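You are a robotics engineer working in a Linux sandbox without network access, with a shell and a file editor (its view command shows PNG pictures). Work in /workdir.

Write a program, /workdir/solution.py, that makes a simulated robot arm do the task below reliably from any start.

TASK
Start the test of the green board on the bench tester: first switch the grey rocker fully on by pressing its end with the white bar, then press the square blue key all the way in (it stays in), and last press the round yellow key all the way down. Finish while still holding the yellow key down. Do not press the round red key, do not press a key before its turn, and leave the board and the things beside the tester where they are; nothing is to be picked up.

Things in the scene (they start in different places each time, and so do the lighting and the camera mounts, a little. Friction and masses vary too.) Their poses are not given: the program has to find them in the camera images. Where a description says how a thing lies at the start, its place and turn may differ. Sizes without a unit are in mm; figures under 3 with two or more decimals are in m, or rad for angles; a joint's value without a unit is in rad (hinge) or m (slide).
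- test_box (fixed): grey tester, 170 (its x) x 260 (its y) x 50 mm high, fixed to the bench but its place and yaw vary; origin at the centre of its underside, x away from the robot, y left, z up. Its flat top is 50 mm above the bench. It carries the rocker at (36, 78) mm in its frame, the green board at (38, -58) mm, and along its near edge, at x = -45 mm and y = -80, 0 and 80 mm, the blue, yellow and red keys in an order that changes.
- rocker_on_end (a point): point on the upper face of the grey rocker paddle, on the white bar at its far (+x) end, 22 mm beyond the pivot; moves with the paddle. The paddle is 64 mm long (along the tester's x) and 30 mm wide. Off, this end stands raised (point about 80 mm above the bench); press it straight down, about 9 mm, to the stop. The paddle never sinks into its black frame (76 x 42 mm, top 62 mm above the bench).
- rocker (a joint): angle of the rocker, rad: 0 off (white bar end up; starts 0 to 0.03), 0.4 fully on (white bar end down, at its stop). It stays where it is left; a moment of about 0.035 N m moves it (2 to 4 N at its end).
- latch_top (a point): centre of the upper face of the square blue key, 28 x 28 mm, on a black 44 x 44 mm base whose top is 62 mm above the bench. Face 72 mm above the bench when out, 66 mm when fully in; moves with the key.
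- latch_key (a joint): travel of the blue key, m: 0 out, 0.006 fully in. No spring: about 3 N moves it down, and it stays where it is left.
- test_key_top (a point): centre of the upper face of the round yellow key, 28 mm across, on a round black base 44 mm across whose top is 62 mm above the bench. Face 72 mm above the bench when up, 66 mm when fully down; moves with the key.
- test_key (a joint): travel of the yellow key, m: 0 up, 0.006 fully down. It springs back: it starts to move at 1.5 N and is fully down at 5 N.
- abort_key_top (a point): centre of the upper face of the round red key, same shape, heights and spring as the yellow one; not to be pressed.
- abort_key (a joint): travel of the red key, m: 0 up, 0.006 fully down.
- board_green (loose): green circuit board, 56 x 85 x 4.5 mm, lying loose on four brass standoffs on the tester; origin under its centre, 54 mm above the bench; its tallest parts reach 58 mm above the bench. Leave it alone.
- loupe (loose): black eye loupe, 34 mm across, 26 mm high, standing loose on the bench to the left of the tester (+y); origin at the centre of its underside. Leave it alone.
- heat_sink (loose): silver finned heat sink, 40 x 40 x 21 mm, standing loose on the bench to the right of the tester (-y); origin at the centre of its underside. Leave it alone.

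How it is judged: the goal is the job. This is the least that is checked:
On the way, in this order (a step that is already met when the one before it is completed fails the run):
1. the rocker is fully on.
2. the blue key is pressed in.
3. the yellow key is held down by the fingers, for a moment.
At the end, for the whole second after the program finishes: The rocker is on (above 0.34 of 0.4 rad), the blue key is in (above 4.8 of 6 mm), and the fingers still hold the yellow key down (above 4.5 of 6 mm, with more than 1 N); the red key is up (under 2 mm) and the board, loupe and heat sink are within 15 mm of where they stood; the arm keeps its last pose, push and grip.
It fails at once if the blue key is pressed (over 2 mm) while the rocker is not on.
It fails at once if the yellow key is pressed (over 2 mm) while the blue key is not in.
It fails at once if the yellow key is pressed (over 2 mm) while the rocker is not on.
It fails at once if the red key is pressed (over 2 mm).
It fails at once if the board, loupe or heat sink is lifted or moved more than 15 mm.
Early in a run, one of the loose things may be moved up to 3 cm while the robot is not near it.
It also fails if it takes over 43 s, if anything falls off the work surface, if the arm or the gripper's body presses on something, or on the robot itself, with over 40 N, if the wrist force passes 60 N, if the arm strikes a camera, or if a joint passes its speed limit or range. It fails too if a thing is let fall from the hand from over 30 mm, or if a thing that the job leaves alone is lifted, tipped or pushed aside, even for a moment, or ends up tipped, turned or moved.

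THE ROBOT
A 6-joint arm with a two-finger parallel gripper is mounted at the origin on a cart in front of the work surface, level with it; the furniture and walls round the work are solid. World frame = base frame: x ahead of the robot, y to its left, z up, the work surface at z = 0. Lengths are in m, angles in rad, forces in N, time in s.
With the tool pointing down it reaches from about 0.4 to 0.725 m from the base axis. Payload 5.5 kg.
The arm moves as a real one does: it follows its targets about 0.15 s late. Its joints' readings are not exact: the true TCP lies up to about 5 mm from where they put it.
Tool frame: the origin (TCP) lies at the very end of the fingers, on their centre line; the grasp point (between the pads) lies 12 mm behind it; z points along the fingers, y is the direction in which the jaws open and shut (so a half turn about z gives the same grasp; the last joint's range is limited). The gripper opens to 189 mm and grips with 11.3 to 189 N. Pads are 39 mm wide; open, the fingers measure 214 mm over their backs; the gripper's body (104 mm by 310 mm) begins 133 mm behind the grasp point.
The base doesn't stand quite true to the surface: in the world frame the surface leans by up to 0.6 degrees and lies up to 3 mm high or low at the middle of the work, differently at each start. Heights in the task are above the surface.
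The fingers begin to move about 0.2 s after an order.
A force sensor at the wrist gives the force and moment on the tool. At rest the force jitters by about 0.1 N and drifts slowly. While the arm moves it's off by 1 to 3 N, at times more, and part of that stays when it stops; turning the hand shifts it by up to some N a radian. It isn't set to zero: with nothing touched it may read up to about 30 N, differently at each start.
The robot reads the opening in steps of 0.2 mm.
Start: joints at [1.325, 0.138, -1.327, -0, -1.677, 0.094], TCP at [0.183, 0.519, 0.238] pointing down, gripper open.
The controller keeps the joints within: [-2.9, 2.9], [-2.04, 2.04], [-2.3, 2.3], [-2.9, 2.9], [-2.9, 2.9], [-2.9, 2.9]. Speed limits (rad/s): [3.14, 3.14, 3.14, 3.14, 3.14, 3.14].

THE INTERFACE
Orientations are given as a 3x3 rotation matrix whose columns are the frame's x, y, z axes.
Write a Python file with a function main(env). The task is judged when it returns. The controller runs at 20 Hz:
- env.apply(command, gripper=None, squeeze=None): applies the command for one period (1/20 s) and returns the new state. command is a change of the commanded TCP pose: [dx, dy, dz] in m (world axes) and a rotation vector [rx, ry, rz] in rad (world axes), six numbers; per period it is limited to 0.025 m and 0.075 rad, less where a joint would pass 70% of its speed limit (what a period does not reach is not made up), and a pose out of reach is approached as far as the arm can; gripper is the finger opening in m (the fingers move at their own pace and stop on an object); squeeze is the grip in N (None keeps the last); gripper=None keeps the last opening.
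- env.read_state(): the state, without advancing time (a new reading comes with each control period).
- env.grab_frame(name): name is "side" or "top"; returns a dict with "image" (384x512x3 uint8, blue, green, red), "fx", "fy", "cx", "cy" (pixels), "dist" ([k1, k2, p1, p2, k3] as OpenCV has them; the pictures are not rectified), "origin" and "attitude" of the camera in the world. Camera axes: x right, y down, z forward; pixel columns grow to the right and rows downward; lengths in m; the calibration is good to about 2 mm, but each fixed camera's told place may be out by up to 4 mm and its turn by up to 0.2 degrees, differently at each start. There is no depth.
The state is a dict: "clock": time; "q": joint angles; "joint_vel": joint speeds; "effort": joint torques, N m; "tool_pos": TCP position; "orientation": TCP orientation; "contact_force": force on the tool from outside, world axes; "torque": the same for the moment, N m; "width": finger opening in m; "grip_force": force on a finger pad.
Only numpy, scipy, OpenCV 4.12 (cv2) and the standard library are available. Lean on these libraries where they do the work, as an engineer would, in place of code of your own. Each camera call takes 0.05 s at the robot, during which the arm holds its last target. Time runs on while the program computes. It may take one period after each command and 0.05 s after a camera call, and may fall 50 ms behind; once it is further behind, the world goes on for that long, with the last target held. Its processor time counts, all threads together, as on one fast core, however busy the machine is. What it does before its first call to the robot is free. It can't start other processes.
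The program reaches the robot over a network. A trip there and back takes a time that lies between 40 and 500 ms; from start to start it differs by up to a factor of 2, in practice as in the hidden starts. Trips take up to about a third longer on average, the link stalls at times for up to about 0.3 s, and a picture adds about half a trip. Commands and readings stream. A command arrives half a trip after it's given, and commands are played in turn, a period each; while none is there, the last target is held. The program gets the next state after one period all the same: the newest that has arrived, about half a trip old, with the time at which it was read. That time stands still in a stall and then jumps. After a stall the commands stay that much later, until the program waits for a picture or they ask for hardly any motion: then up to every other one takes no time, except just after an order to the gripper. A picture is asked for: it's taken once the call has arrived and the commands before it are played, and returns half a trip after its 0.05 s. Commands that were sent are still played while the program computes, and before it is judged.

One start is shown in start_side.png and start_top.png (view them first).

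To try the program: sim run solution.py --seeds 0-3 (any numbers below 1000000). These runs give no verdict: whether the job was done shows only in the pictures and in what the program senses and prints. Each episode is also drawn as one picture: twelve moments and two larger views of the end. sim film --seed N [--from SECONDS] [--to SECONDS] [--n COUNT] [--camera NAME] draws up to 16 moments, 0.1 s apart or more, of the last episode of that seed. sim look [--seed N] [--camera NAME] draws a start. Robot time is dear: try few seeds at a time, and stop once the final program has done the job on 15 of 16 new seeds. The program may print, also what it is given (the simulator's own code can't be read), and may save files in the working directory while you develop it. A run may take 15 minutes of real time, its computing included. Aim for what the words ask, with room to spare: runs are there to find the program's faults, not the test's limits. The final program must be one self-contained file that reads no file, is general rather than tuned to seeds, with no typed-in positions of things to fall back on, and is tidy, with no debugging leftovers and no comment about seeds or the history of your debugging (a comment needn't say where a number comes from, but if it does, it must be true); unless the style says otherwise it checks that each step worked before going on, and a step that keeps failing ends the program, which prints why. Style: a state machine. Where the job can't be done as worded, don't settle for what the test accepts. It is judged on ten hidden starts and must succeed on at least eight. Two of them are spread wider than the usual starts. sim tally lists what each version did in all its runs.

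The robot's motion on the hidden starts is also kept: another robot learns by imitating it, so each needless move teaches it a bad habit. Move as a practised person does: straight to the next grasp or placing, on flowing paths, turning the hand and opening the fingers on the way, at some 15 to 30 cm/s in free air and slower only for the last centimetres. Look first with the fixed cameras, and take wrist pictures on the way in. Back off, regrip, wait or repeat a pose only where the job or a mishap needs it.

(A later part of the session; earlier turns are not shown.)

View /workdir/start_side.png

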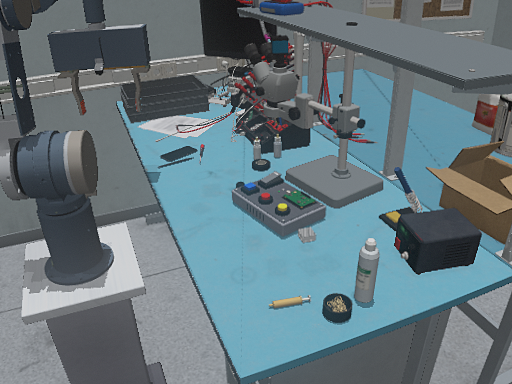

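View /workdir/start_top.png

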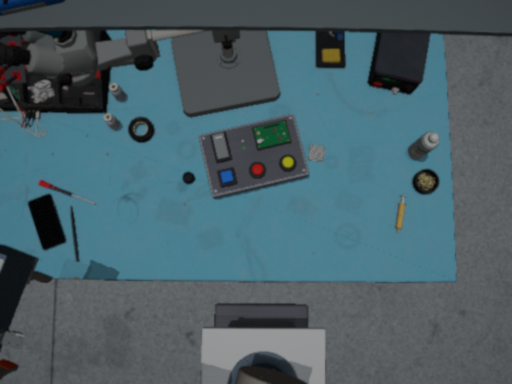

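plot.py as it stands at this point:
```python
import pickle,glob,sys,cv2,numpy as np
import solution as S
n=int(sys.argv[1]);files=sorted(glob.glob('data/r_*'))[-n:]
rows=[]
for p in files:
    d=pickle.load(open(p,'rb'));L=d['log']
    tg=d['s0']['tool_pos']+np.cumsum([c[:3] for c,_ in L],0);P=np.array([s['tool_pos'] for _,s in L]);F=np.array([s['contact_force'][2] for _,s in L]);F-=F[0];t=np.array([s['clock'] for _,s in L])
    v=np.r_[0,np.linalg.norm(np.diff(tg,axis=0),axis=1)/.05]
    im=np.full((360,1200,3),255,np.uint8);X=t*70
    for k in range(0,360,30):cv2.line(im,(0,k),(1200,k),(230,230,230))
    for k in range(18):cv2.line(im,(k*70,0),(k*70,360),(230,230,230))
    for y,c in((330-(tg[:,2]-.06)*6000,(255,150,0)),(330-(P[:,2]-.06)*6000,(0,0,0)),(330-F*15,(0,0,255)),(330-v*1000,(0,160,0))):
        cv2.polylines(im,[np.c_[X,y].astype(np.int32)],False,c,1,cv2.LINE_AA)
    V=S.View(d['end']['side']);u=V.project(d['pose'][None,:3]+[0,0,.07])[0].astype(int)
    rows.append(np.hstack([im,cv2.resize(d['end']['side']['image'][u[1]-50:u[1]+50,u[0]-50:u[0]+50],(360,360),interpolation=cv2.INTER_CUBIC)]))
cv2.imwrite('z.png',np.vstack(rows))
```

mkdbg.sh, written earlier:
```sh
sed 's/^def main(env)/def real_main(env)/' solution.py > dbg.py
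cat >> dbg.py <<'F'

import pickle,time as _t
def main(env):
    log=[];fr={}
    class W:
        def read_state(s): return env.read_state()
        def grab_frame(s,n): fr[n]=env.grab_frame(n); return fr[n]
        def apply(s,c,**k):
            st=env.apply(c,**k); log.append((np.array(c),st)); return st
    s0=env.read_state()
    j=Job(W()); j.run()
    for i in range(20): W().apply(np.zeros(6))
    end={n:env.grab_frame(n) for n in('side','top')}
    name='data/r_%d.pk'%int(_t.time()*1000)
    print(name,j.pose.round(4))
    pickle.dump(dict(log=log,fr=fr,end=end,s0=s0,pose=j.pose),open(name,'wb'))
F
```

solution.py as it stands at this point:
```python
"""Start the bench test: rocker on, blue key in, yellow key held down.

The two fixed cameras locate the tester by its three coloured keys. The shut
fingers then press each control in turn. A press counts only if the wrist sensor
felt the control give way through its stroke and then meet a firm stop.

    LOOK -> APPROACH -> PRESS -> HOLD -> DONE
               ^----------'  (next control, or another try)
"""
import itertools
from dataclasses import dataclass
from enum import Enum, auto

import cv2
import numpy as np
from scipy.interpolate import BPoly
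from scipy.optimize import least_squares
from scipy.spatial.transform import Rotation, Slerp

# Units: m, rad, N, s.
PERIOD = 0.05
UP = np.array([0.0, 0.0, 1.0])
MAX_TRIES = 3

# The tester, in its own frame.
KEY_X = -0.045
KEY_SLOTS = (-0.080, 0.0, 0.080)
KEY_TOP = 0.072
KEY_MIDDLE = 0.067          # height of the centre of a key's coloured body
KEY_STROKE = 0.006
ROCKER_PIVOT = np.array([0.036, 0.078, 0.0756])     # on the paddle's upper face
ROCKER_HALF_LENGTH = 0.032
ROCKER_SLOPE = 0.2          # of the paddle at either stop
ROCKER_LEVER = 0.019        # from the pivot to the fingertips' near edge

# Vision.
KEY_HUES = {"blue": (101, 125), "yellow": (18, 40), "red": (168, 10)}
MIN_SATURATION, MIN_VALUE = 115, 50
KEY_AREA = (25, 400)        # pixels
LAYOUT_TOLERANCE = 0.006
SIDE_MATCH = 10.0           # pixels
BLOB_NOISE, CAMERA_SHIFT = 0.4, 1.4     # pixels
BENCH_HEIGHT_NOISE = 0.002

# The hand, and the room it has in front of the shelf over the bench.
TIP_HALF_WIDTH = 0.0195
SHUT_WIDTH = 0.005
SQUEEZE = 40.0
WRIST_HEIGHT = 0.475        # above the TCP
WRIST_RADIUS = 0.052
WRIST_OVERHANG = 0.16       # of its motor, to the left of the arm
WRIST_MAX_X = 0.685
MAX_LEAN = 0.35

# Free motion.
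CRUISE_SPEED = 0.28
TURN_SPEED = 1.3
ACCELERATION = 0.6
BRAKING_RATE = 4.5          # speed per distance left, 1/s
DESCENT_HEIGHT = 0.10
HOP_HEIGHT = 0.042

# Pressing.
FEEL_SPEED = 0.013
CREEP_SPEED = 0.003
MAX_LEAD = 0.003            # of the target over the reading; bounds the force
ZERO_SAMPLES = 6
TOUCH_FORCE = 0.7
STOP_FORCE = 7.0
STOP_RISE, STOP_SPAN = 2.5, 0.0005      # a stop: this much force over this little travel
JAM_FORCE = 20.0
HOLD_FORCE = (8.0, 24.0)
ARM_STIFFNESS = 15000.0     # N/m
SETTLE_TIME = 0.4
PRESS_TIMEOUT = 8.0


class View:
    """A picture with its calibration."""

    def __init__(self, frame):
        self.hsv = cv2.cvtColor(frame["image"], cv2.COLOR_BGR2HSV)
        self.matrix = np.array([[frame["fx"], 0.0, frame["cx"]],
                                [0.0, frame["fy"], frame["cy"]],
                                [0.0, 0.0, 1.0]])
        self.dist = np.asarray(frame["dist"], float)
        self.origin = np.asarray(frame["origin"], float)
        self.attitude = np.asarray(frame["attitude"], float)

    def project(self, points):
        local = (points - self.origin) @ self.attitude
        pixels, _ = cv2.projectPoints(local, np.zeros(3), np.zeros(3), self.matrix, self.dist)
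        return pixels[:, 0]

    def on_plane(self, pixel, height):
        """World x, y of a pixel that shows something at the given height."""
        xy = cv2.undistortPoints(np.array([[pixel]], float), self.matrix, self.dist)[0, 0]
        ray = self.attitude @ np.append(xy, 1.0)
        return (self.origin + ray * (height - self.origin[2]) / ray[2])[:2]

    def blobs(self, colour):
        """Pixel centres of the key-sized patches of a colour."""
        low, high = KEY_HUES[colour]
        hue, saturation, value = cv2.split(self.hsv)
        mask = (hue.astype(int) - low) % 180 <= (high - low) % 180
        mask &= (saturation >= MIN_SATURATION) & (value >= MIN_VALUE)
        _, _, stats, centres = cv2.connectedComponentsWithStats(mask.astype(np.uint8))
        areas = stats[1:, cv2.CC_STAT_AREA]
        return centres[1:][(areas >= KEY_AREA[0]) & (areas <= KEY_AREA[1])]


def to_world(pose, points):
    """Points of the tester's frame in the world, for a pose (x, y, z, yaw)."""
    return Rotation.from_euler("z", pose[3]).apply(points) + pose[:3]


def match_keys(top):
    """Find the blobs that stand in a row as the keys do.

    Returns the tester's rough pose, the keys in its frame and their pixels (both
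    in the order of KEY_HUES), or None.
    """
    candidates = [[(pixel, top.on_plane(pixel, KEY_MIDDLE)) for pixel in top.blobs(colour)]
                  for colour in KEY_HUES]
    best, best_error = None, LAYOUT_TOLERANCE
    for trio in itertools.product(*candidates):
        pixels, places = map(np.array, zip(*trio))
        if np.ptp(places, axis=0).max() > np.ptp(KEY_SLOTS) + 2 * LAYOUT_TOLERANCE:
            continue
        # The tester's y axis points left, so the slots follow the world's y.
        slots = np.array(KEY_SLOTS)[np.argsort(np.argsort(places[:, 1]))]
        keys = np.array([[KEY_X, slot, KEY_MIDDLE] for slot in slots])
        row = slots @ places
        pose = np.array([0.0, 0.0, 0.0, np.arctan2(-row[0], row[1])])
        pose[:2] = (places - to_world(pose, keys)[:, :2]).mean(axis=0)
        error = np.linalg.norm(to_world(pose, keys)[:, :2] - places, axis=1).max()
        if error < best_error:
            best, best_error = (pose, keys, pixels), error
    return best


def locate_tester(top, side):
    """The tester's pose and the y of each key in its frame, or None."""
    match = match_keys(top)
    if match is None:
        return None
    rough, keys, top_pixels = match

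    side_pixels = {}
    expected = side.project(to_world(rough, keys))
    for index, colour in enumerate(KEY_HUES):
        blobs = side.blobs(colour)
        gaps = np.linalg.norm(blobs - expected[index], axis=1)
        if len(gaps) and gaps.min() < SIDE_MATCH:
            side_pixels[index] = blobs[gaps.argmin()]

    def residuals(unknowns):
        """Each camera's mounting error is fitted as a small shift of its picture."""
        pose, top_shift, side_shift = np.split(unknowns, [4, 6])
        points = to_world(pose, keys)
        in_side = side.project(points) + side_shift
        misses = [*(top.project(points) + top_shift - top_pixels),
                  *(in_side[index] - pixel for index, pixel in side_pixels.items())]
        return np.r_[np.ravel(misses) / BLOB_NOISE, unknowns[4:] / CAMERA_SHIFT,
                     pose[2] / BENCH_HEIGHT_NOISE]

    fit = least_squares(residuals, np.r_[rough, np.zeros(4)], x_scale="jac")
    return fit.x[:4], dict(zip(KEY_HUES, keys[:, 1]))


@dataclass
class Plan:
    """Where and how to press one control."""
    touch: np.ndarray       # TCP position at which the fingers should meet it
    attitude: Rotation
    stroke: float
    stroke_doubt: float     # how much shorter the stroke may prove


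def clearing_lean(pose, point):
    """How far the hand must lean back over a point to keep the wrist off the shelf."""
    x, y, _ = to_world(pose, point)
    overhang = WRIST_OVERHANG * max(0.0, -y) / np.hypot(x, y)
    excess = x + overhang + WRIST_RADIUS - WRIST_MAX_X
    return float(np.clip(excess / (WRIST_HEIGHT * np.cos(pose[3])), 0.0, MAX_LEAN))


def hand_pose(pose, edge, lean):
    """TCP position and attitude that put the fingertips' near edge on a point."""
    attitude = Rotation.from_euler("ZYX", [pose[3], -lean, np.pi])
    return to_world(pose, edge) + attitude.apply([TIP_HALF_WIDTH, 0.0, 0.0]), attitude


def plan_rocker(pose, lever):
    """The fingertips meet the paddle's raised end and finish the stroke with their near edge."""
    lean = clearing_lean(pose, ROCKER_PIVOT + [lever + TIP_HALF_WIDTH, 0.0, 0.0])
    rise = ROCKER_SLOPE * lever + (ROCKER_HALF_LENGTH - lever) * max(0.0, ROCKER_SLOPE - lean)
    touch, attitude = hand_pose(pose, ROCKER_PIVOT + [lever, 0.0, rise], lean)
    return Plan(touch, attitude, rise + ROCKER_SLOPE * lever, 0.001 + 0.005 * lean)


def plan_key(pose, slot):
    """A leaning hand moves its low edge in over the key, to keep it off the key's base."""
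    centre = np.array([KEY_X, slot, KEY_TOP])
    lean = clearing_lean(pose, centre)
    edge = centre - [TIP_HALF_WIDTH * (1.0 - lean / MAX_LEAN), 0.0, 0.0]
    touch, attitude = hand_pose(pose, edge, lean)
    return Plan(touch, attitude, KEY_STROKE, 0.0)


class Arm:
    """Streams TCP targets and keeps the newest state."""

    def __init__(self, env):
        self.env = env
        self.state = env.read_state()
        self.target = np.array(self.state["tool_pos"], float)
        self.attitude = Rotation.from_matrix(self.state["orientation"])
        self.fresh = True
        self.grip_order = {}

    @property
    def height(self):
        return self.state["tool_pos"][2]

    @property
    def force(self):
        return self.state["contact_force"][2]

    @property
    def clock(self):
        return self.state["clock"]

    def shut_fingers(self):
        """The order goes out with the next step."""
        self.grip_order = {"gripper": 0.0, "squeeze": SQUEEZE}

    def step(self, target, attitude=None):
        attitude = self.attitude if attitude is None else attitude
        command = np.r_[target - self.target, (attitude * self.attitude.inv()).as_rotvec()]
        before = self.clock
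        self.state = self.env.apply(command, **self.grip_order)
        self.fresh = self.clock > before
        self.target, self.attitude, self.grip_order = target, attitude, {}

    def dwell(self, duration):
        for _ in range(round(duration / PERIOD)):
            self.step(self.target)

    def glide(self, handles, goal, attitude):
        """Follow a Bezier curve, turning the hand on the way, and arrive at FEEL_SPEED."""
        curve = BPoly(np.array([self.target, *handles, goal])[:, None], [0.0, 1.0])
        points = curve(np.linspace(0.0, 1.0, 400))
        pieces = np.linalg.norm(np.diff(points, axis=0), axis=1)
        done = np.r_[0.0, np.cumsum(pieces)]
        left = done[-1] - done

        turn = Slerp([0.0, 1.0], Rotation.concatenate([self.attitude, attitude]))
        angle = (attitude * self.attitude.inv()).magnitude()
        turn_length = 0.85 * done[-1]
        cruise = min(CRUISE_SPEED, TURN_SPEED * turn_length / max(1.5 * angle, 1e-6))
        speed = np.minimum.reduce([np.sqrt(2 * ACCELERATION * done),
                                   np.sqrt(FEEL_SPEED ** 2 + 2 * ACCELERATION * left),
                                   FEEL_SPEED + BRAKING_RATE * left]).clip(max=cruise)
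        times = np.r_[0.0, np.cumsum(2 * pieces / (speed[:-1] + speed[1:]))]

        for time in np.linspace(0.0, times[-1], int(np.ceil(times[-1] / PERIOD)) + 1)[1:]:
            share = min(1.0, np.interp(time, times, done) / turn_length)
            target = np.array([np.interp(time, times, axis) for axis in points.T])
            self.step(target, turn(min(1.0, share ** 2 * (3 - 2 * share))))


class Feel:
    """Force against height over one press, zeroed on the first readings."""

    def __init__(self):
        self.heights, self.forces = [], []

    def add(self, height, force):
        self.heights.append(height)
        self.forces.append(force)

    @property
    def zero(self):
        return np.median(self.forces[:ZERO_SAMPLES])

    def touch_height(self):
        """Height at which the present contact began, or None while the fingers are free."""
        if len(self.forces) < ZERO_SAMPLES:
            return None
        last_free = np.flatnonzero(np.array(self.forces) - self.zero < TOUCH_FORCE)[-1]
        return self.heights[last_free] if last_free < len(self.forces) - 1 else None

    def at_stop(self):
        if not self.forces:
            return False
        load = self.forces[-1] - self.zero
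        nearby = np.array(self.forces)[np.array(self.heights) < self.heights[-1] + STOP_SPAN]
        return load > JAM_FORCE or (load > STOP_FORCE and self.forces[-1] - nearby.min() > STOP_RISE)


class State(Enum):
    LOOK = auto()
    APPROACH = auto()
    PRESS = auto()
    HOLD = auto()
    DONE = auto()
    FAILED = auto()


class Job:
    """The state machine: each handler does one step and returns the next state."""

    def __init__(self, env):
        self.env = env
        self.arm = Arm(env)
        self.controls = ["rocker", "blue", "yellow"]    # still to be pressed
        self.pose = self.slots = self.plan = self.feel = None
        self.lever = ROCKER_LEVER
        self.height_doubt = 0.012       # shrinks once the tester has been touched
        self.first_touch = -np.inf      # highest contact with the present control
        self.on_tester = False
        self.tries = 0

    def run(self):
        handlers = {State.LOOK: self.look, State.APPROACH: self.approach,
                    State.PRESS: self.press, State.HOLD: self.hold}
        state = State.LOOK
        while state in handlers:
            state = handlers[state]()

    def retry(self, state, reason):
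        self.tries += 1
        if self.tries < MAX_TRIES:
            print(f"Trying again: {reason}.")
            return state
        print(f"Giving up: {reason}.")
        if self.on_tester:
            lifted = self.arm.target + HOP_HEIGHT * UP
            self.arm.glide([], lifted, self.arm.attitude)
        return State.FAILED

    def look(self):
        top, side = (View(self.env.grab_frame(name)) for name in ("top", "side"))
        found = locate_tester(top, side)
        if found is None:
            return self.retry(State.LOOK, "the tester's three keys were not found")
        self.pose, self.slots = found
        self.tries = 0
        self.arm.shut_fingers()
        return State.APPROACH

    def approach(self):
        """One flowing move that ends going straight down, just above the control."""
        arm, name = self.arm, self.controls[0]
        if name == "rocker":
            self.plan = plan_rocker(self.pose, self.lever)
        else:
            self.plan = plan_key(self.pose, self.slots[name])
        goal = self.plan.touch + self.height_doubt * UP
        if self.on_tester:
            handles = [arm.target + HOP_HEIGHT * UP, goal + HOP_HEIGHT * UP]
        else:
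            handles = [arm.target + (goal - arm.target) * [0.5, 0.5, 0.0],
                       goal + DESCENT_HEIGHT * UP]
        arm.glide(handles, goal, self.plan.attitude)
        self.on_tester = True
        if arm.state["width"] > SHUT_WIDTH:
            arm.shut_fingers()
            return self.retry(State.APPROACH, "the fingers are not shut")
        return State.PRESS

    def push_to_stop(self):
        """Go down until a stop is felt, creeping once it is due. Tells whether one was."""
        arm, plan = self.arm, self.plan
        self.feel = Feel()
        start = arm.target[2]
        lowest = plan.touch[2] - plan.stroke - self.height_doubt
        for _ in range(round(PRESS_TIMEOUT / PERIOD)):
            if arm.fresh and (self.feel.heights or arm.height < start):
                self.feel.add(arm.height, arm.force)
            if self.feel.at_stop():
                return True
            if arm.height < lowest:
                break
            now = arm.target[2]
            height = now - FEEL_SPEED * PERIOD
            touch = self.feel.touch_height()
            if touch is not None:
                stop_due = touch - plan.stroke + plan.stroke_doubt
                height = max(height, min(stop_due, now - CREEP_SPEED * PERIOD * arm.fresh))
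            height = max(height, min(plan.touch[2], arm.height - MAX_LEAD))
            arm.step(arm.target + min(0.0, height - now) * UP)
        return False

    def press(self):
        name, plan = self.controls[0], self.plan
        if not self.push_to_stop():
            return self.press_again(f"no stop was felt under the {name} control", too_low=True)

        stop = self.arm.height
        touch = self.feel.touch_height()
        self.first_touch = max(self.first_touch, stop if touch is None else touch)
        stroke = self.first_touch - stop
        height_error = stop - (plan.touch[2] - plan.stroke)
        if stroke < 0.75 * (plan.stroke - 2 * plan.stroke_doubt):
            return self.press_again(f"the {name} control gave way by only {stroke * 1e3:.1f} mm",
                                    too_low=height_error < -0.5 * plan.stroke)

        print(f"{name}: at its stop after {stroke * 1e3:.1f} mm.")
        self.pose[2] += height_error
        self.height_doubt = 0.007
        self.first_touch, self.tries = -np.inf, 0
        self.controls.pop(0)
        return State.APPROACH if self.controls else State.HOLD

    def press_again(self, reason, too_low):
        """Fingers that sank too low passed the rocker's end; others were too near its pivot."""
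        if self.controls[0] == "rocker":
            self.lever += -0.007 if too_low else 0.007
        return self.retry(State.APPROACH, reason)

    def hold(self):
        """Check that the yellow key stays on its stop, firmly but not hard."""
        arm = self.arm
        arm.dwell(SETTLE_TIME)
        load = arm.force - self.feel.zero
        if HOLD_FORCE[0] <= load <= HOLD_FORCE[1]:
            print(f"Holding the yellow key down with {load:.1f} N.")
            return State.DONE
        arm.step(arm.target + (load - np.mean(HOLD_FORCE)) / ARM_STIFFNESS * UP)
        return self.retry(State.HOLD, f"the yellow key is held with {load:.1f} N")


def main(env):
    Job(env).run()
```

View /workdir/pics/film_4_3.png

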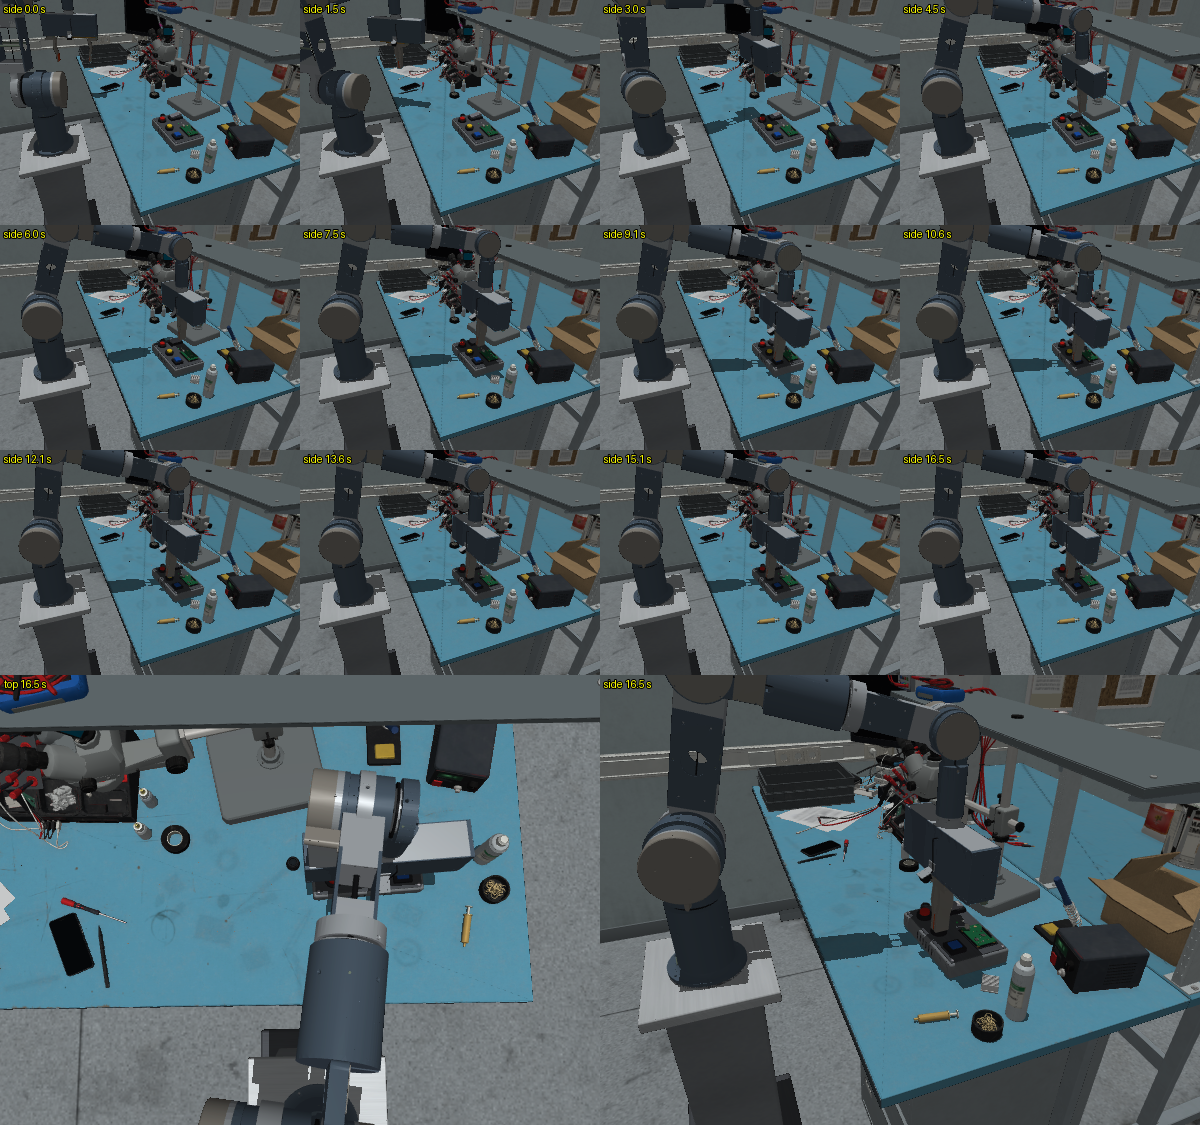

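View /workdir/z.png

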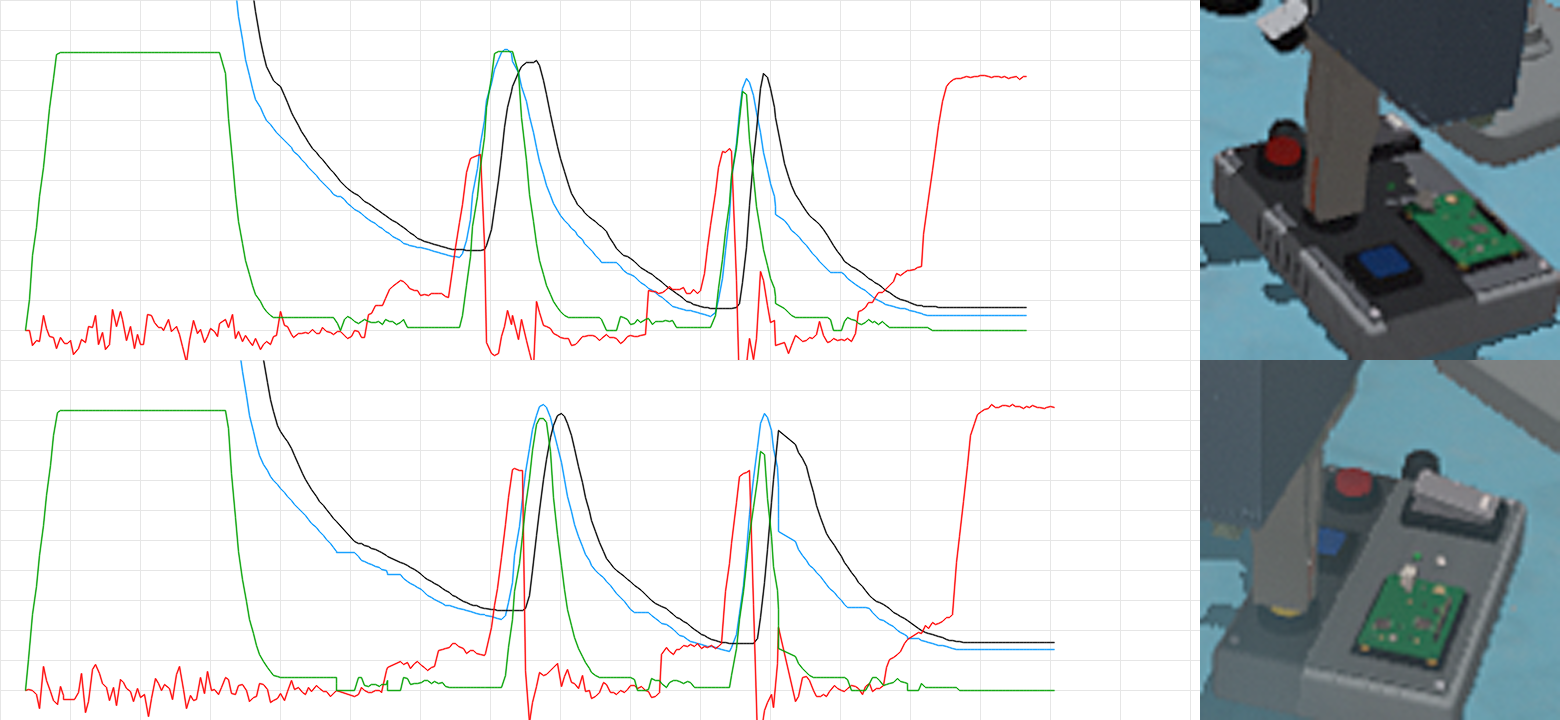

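```bash
cd /workdir; sim run dbg.py --seeds 7; sim run dbg.py --seeds 9;sim run dbg.py --seeds 11; python3 plot.py 3; python3 - <<'E'
import pickle,glob,numpy as np
from scipy.optimize import least_squares
np.set_printoptions(suppress=True,precision=3,linewidth=200)
for p in sorted(glob.glob('data/r_*')):
    d=pickle.load(open(p,'rb'));L=d['log'];Q=np.array([s['q'] for _,s in L]);P=np.array([s['tool_pos'] for _,s in L])
    r=np.hypot(P[:,0],P[:,1]);i=r.argmin()
    tg=d['s0']['tool_pos']+np.sum([c[:3] for c,_ in L],0)
    print(r[i].round(3),P[i],Q[i],Q.min(0),Q.max(0),(P[-1]-tg)*1e3)
E
```

View /workdir/z.png

```text
seed 7: ran (15.34 s)
  peaks (forces smoothed over 0.04 s; joint_speed as a share of its limit): {'wrist_N': 19.47, 'joint_speed': 0.2}
  printed:
    rocker: at its stop after 10.6 mm.
    blue: at its stop after 6.4 mm.
    yellow: at its stop after 6.4 mm.
    Holding the yellow key down with 18.5 N.
    data/r_1799217747137.pk [0.4872 0.1714 0.0028 0.0325]
seed 7 drawn, picture: /workdir/pics/film_6_7.png
1 run
seed 9: ran (15.17 s)
  peaks (forces smoothed over 0.04 s; joint_speed as a share of its limit): {'wrist_N': 19.77, 'joint_speed': 0.21}
  printed:
    rocker: at its stop after 10.8 mm.
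    blue: at its stop after 6.2 mm.
    yellow: at its stop after 6.1 mm.
    Holding the yellow key down with 18.9 N.
    data/r_1799217798080.pk [4.723e-01 7.080e-02 4.000e-04 9.770e-02]
seed 9 drawn, picture: /workdir/pics/film_7_9.png
1 run
seed 11: ran (16.82 s)
  peaks (forces smoothed over 0.04 s; joint_speed as a share of its limit): {'wrist_N': 17.62, 'joint_speed': 0.2}
  printed:
    rocker: at its stop after 9.5 mm.
    blue: at its stop after 6.4 mm.
    yellow: at its stop after 6.5 mm.
    Holding the yellow key down with 17.2 N.
    data/r_1799217846902.pk [ 0.4887 -0.0854 -0.0023 -0.3125]
seed 11 drawn, picture: /workdir/pics/film_8_11.png
1 run
0.48 [0.361 0.317 0.231] [ 0.842 -0.109 -1.595 -0.014 -1.615  0.023] [-0.269 -0.12  -1.62  -0.021 -1.677 -0.331] [ 1.325  0.361 -1.328  0.011 -1.261  0.138] [0.275 0.138 1.296]
0.441 [0.369 0.241 0.227] [ 0.705 -0.175 -1.66  -0.009 -1.647  0.386] [-0.274 -0.175 -1.907 -0.016 -1.677  0.05 ] [ 1.325  0.328 -1.328  0.    -1.324  0.74 ] [0.117 0.278 1.13 ]
0.45 [0.44  0.091 0.074] [ 0.318 -0.093 -1.894 -0.    -1.35   0.287] [ 0.313 -0.101 -1.905 -0.    -1.677  0.055] [ 1.325  0.329 -1.328  0.    -1.326  0.548] [0.218 0.225 1.228]
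0.433 [0.428 0.066 0.066] [ 0.274 -0.15  -1.961 -0.    -1.33   0.176] [ 0.274 -0.165 -1.961 -0.    -1.677  0.049] [ 1.325  0.193 -1.328  0.    -1.325  0.394] [0.114 0.014 1.173]
0.441 [ 0.418 -0.142  0.069] [-0.211 -0.113 -1.923 -0.    -1.342  0.103] [-0.221 -0.129 -1.93  -0.001 -1.677  0.047] [ 1.325  0.256 -1.328  0.    -1.316  0.511] [0.24  0.096 1.152]
```

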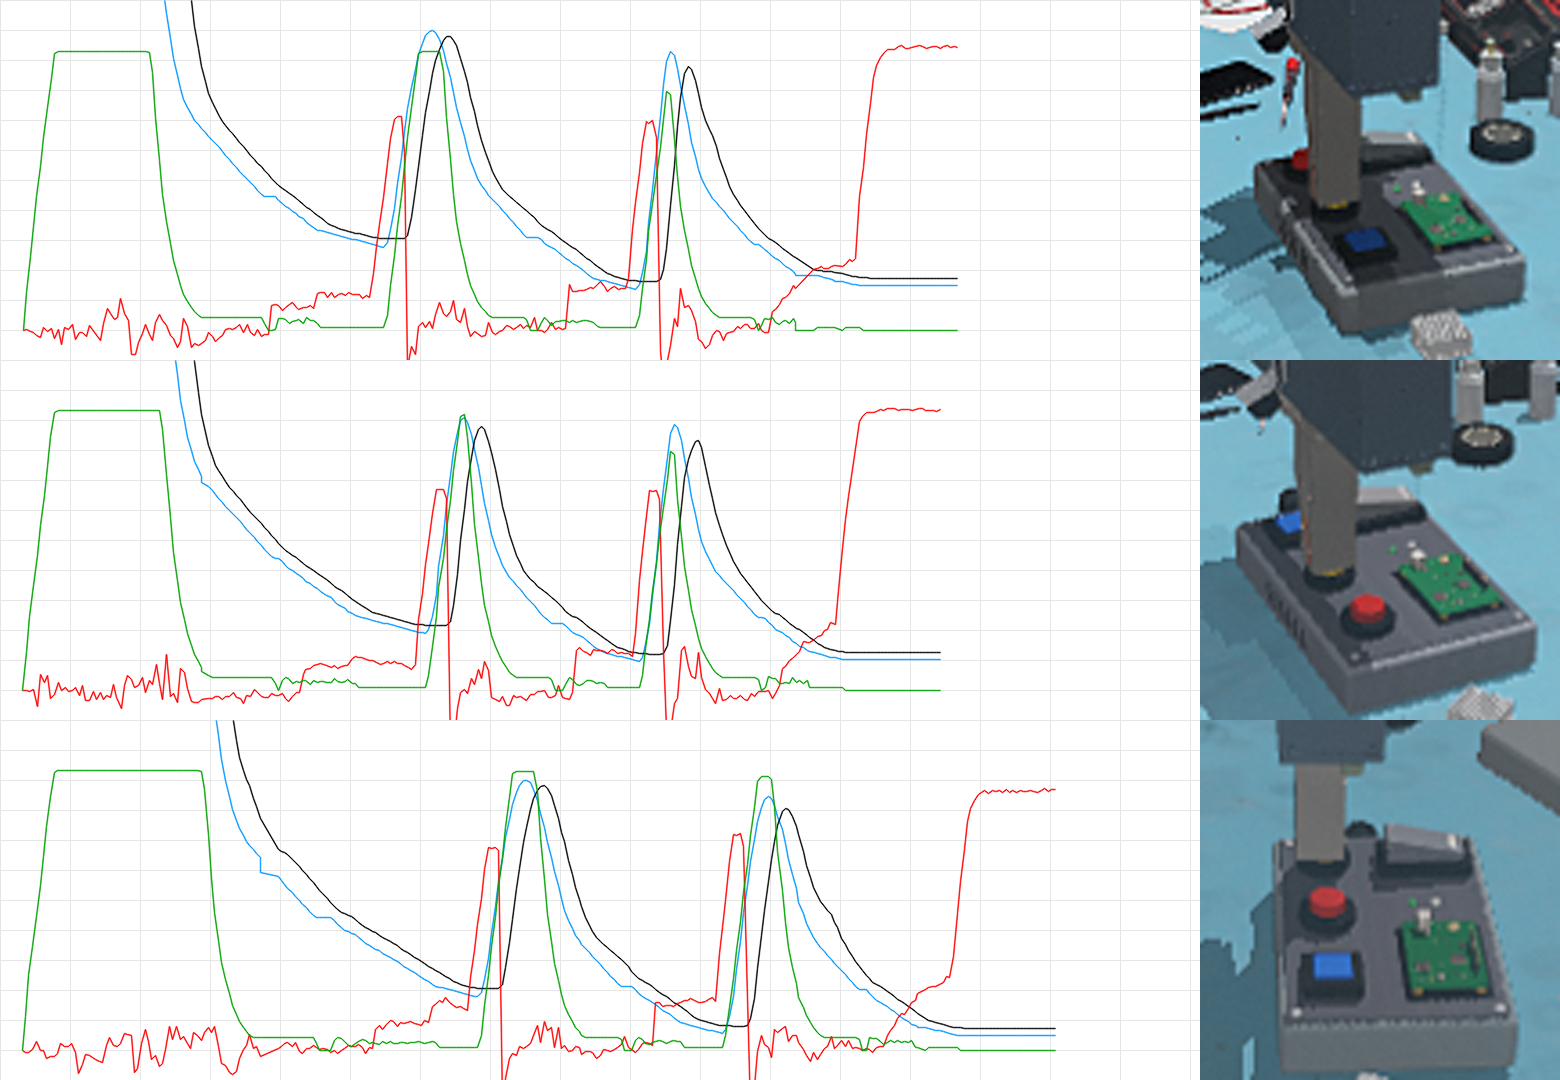

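```bash
cd /workdir; sed 's/^WRIST_MAX_X = .*/WRIST_MAX_X = 0.59/' dbg.py > dbg_lean.py; sed 's/^ROCKER_LEVER = 0.019/ROCKER_LEVER = 0.037/' dbg.py > dbg_miss.py; sim run dbg_lean.py --seeds 13; sim run dbg_miss.py --seeds 4; python3 plot.py 2
```

View /workdir/z.png

```text
seed 13: ran (15.74 s)
  peaks (forces smoothed over 0.04 s; joint_speed as a share of its limit): {'wrist_N': 16.72, 'joint_speed': 0.27}
  printed:
    rocker: at its stop after 8.2 mm.
    blue: at its stop after 6.4 mm.
    yellow: at its stop after 6.3 mm.
    Holding the yellow key down with 15.9 N.
    data/r_1799217915302.pk [ 5.731e-01 -3.650e-02  3.000e-04 -1.441e-01]
seed 13 drawn, picture: /workdir/pics/film_9_13.png
1 run
seed 4: ran (22.27 s)
  peaks (forces smoothed over 0.04 s; joint_speed as a share of its limit): {'wrist_N': 32.88, 'joint_speed': 0.17}
  printed:
    Trying again: the rocker control gave way by only 0.1 mm.
    Trying again: no stop was felt under the rocker control.
    Giving up: the rocker control gave way by only 0.1 mm.
    data/r_1799217979907.pk [ 5.834e-01 -5.350e-02 -1.000e-04 -2.400e-03]
seed 4 drawn, picture: /workdir/pics/film_10_4.png
1 run
```

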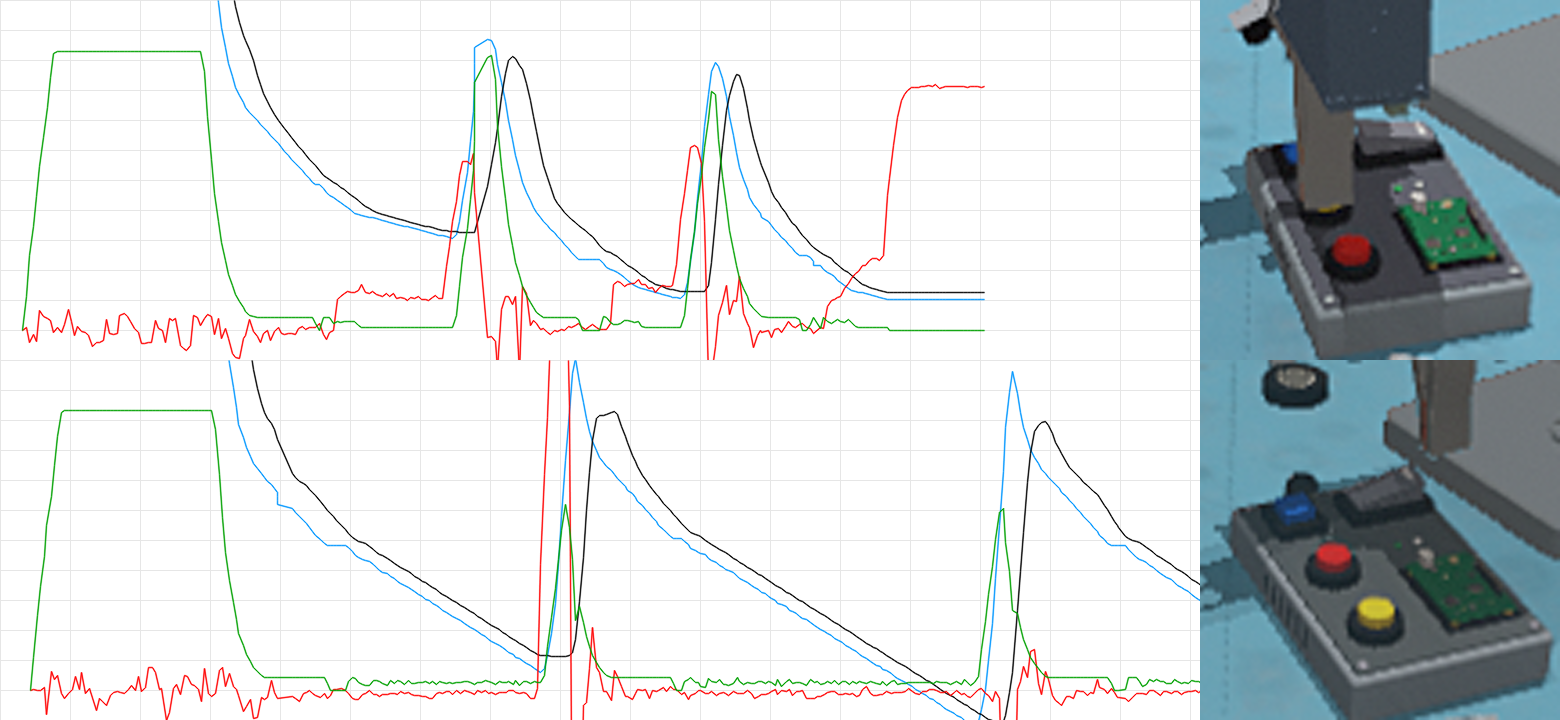

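```bash
cd /workdir; python3 - <<'E'
s=open('solution.py').read()
def rep(a,b):
    global s
    assert s.count(a)==1,a
    s=s.replace(a,b)
rep('''control", too_low=True)''','''control")''')
rep('''        height_error = stop - (plan.touch[2] - plan.stroke)
''','')
rep('''{stroke * 1e3:.1f} mm",
                                    too_low=height_error < -0.5 * plan.stroke)''','''{stroke * 1e3:.1f} mm")''')
rep("self.pose[2] += height_error","self.pose[2] += stop - (plan.touch[2] - plan.stroke)")
rep('''    def press_again(self, reason, too_low):
        """Fingers that sank too low passed the rocker's end; others were too near its pivot."""
        if self.controls[0] == "rocker":
            self.lever += -0.007 if too_low else 0.007
''','''    def press_again(self, reason):
        """Fingers down at the rocker's frame passed its end; higher up they were near its pivot."""
        if self.controls[0] == "rocker":
            edge_drop = self.plan.attitude.apply([TIP_HALF_WIDTH, 0.0, 0.0])[2]
            edge_height = self.arm.height - edge_drop - self.pose[2]
            passed_end = edge_height < (ROCKER_FRAME_TOP + ROCKER_PIVOT[2]) / 2
            self.lever += -AIM_NUDGE if passed_end else AIM_NUDGE
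''')
rep("ROCKER_HALF_LENGTH = 0.032\n","ROCKER_FRAME_TOP = 0.062\nROCKER_HALF_LENGTH = 0.032\n")
rep("# Pressing.\n","""# Pressing.
HEIGHT_DOUBT_SEEN = 0.012   # of a control, from the cameras alone
HEIGHT_DOUBT_FELT = 0.007   # once the tester has been touched
AIM_NUDGE = 0.010
MIN_STROKE_SHARE = 0.75
""")
rep("self.height_doubt = 0.012       # shrinks once the tester has been touched","self.height_doubt = HEIGHT_DOUBT_SEEN")
rep("self.height_doubt = 0.007","self.height_doubt = HEIGHT_DOUBT_FELT")
rep("stroke < 0.75 *","stroke < MIN_STROKE_SHARE *")
open('solution.py','w').write(s)
E
sh mkdbg.sh; sed 's/^ROCKER_LEVER = 0.019/ROCKER_LEVER = 0.037/' dbg.py > dbg_miss.py; sim run dbg_miss.py --seeds 4
```

```text
seed 4: ran (21.58 s)
  peaks (forces smoothed over 0.04 s; joint_speed as a share of its limit): {'wrist_N': 32.83, 'joint_speed': 0.17}
  printed:
    Trying again: the rocker control gave way by only 0.1 mm.
    rocker: at its stop after 10.8 mm.
    blue: at its stop after 6.5 mm.
    yellow: at its stop after 6.3 mm.
    Holding the yellow key down with 17.8 N.
    data/r_1799218080072.pk [ 0.5834 -0.0535  0.0034 -0.0024]
seed 4 drawn, picture: /workdir/pics/film_11_4.png
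1 run
```

```bash
cd /workdir; sim run solution.py --seeds 100-103; sim run solution.py --seeds 104-107
```

```text
seed 100: ran (14.97 s)
  peaks (forces smoothed over 0.04 s; joint_speed as a share of its limit): {'wrist_N': 18.1, 'joint_speed': 0.17}
  printed:
    rocker: at its stop after 8.5 mm.
    blue: at its stop after 6.2 mm.
    yellow: at its stop after 6.3 mm.
    Holding the yellow key down with 17.7 N.
seed 101: ran (14.86 s)
  peaks (forces smoothed over 0.04 s; joint_speed as a share of its limit): {'wrist_N': 16.51, 'joint_speed': 0.17}
  printed:
    rocker: at its stop after 9.5 mm.
    blue: at its stop after 6.3 mm.
    yellow: at its stop after 6.5 mm.
    Holding the yellow key down with 16.0 N.
seed 102: ran (16.02 s)
  peaks (forces smoothed over 0.04 s; joint_speed as a share of its limit): {'wrist_N': 20.81, 'joint_speed': 0.2}
  printed:
    rocker: at its stop after 9.6 mm.
    blue: at its stop after 6.3 mm.
    yellow: at its stop after 6.2 mm.
    Holding the yellow key down with 19.8 N.
seed 103: ran (15.27 s)
  peaks (forces smoothed over 0.04 s; joint_speed as a share of its limit): {'wrist_N': 18.12, 'joint_speed': 0.2}
  printed:
    rocker: at its stop after 9.9 mm.
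    blue: at its stop after 6.3 mm.
    yellow: at its stop after 6.2 mm.
    Holding the yellow key down with 17.6 N.
seed 100 drawn, picture: /workdir/pics/film_15_100.png
seed 101 drawn, picture: /workdir/pics/film_15_101.png
seed 102 drawn, picture: /workdir/pics/film_15_102.png
seed 103 drawn, picture: /workdir/pics/film_15_103.png
4 run
seed 104: ran (13.6 s)
  peaks (forces smoothed over 0.04 s; joint_speed as a share of its limit): {'wrist_N': 18.32, 'joint_speed': 0.23}
  printed:
    rocker: at its stop after 9.2 mm.
    blue: at its stop after 6.2 mm.
    yellow: at its stop after 6.5 mm.
    Holding the yellow key down with 17.4 N.
seed 105: ran (14.82 s)
  peaks (forces smoothed over 0.04 s; joint_speed as a share of its limit): {'wrist_N': 18.31, 'joint_speed': 0.18}
  printed:
    rocker: at its stop after 10.9 mm.
    blue: at its stop after 6.2 mm.
    yellow: at its stop after 6.2 mm.
    Holding the yellow key down with 17.1 N.
seed 106: ran (14.47 s)
  peaks (forces smoothed over 0.04 s; joint_speed as a share of its limit): {'wrist_N': 16.76, 'joint_speed': 0.18}
  printed:
    rocker: at its stop after 9.4 mm.
    blue: at its stop after 6.4 mm.
    yellow: at its stop after 6.5 mm.
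    Holding the yellow key down with 16.1 N.
seed 107: ran (14.8 s)
  peaks (forces smoothed over 0.04 s; joint_speed as a share of its limit): {'wrist_N': 20.36, 'joint_speed': 0.22}
  printed:
    rocker: at its stop after 9.5 mm.
    blue: at its stop after 6.2 mm.
    yellow: at its stop after 6.2 mm.
    Holding the yellow key down with 19.3 N.
seed 104 drawn, picture: /workdir/pics/film_19_104.png
seed 105 drawn, picture: /workdir/pics/film_19_105.png
seed 106 drawn, picture: /workdir/pics/film_19_106.png
seed 107 drawn, picture: /workdir/pics/film_19_107.png
4 run
```

```bash
cd /workdir; sim run solution.py --seeds 108-111; sim run solution.py --seeds 112-115; sim tally; python3 - <<'E'
import cv2,glob,numpy as np
ims=[]
for s in range(100,116):
    im=cv2.imread(glob.glob('pics/film_*_%d.png'%s)[0])[675:,600:]
    c=cv2.resize(im[165:335,235:425],None,fx=2.2,fy=2.2,interpolation=cv2.INTER_CUBIC)
    cv2.putText(c,str(s),(5,20),0,.7,(0,255,255),2);ims.append(c)
cv2.imwrite('z.png',np.vstack([np.hstack(ims[k:k+4]) for k in range(0,16,4)]))
E
```

View /workdir/z.png

```text
seed 108: ran (14.02 s)
  peaks (forces smoothed over 0.04 s; joint_speed as a share of its limit): {'wrist_N': 16.5, 'joint_speed': 0.22}
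  printed:
    rocker: at its stop after 10.5 mm.
    blue: at its stop after 6.5 mm.
    yellow: at its stop after 6.6 mm.
    Holding the yellow key down with 16.1 N.
seed 109: ran (14.47 s)
  peaks (forces smoothed over 0.04 s; joint_speed as a share of its limit): {'wrist_N': 18.01, 'joint_speed': 0.21}
  printed:
    rocker: at its stop after 9.7 mm.
    blue: at its stop after 6.2 mm.
    yellow: at its stop after 6.2 mm.
    Holding the yellow key down with 17.4 N.
seed 110: ran (14.01 s)
  peaks (forces smoothed over 0.04 s; joint_speed as a share of its limit): {'wrist_N': 17.06, 'joint_speed': 0.18}
  printed:
    rocker: at its stop after 8.7 mm.
    blue: at its stop after 6.5 mm.
    yellow: at its stop after 6.5 mm.
    Holding the yellow key down with 16.9 N.
seed 111: ran (14.53 s)
  peaks (forces smoothed over 0.04 s; joint_speed as a share of its limit): {'wrist_N': 18.39, 'joint_speed': 0.19}
  printed:
    rocker: at its stop after 9.5 mm.
    blue: at its stop after 6.3 mm.
    yellow: at its stop after 6.2 mm.
    Holding the yellow key down with 15.8 N.
seed 108 drawn, picture: /workdir/pics/film_23_108.png
seed 109 drawn, picture: /workdir/pics/film_23_109.png
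seed 110 drawn, picture: /workdir/pics/film_23_110.png
seed 111 drawn, picture: /workdir/pics/film_23_111.png
4 run
seed 112: ran (15.0 s)
  peaks (forces smoothed over 0.04 s; joint_speed as a share of its limit): {'wrist_N': 17.34, 'joint_speed': 0.17}
  printed:
    rocker: at its stop after 9.3 mm.
    blue: at its stop after 6.6 mm.
    yellow: at its stop after 6.2 mm.
    Holding the yellow key down with 16.5 N.
seed 113: ran (15.09 s)
  peaks (forces smoothed over 0.04 s; joint_speed as a share of its limit): {'wrist_N': 20.46, 'joint_speed': 0.19}
  printed:
    rocker: at its stop after 9.9 mm.
    blue: at its stop after 6.2 mm.
    yellow: at its stop after 6.4 mm.
    Holding the yellow key down with 17.2 N.
seed 114: ran (14.1 s)
  peaks (forces smoothed over 0.04 s; joint_speed as a share of its limit): {'wrist_N': 17.27, 'joint_speed': 0.21}
  printed:
    rocker: at its stop after 9.1 mm.
    blue: at its stop after 6.3 mm.
    yellow: at its stop after 6.3 mm.
    Holding the yellow key down with 16.8 N.
seed 115: ran (14.89 s)
  peaks (forces smoothed over 0.04 s; joint_speed as a share of its limit): {'wrist_N': 19.12, 'joint_speed': 0.19}
  printed:
    rocker: at its stop after 9.6 mm.
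    blue: at its stop after 6.5 mm.
    yellow: at its stop after 6.2 mm.
    Holding the yellow key down with 18.7 N.
seed 112 drawn, picture: /workdir/pics/film_27_112.png
seed 113 drawn, picture: /workdir/pics/film_27_113.png
seed 114 drawn, picture: /workdir/pics/film_27_114.png
seed 115 drawn, picture: /workdir/pics/film_27_115.png
4 run
version 1, probe.py: 2 runs, on seeds 0-1; peak wrist force 0 N, highest fall 0 mm, largest shift of a thing to be left alone 0 mm
version 2, exp.py: 1 runs, on seeds 0; peak wrist force 37 N, highest fall 0 mm, largest shift of a thing to be left alone 0 mm
version 3, dbg.py: 5 runs, on seeds 3,7,9-11; peak wrist force 20 N, highest fall 0 mm, largest shift of a thing to be left alone 0 mm
version 4, dbg_lean.py: 1 runs, on seeds 13; peak wrist force 17 N, highest fall 0 mm, largest shift of a thing to be left alone 0 mm
version 5, dbg_miss.py: 1 runs, on seeds 4; peak wrist force 33 N, highest fall 0 mm, largest shift of a thing to be left alone 0 mm
version 6, dbg_miss.py: 1 runs, on seeds 4; peak wrist force 33 N, highest fall 0 mm, largest shift of a thing to be left alone 0 mm
version 7, solution.py as it stands: 16 runs, on seeds 100-115; peak wrist force 21 N, highest fall 0 mm, largest shift of a thing to be left alone 0 mm
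```

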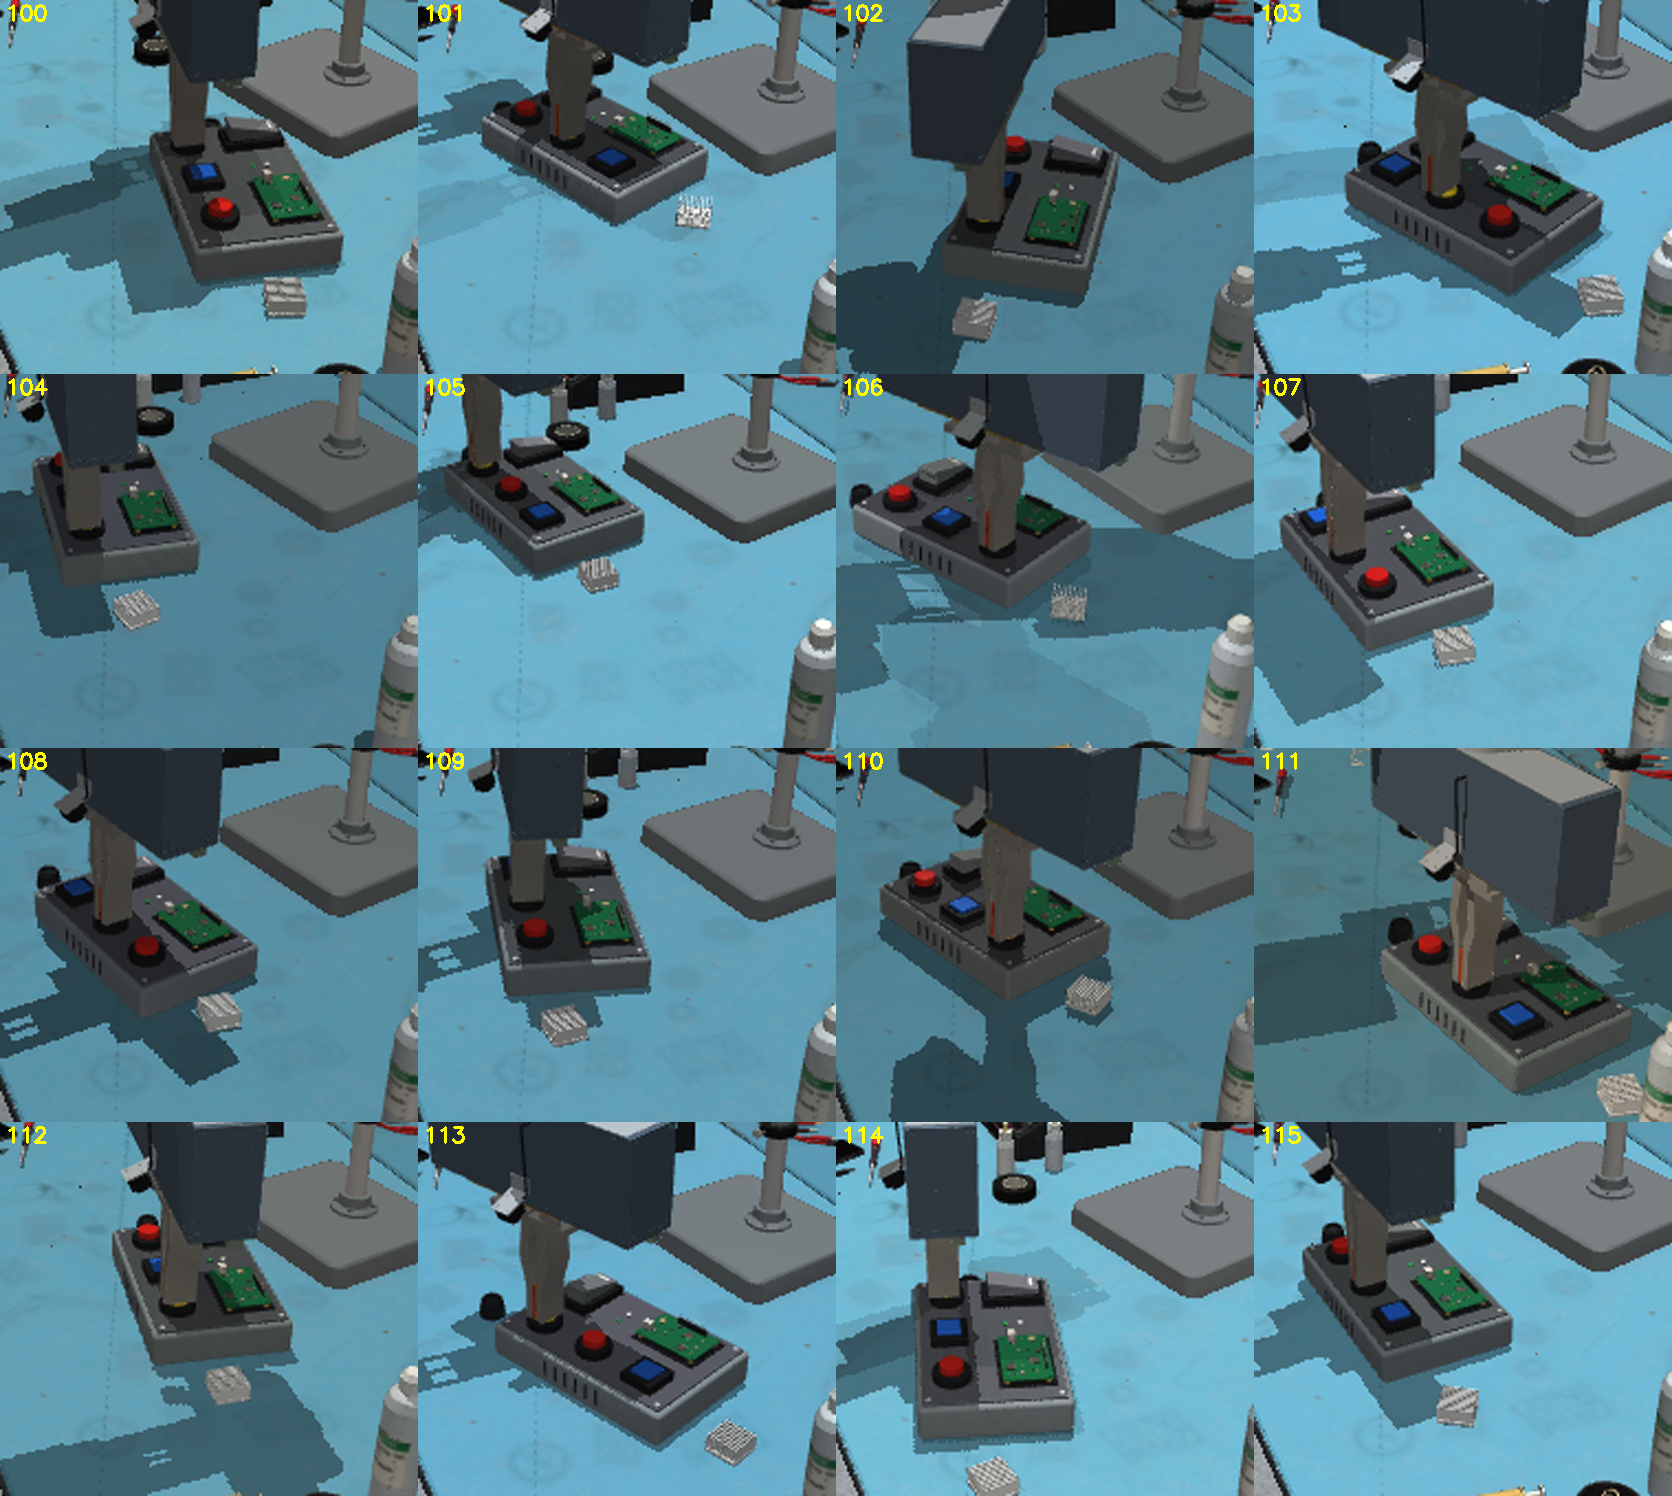

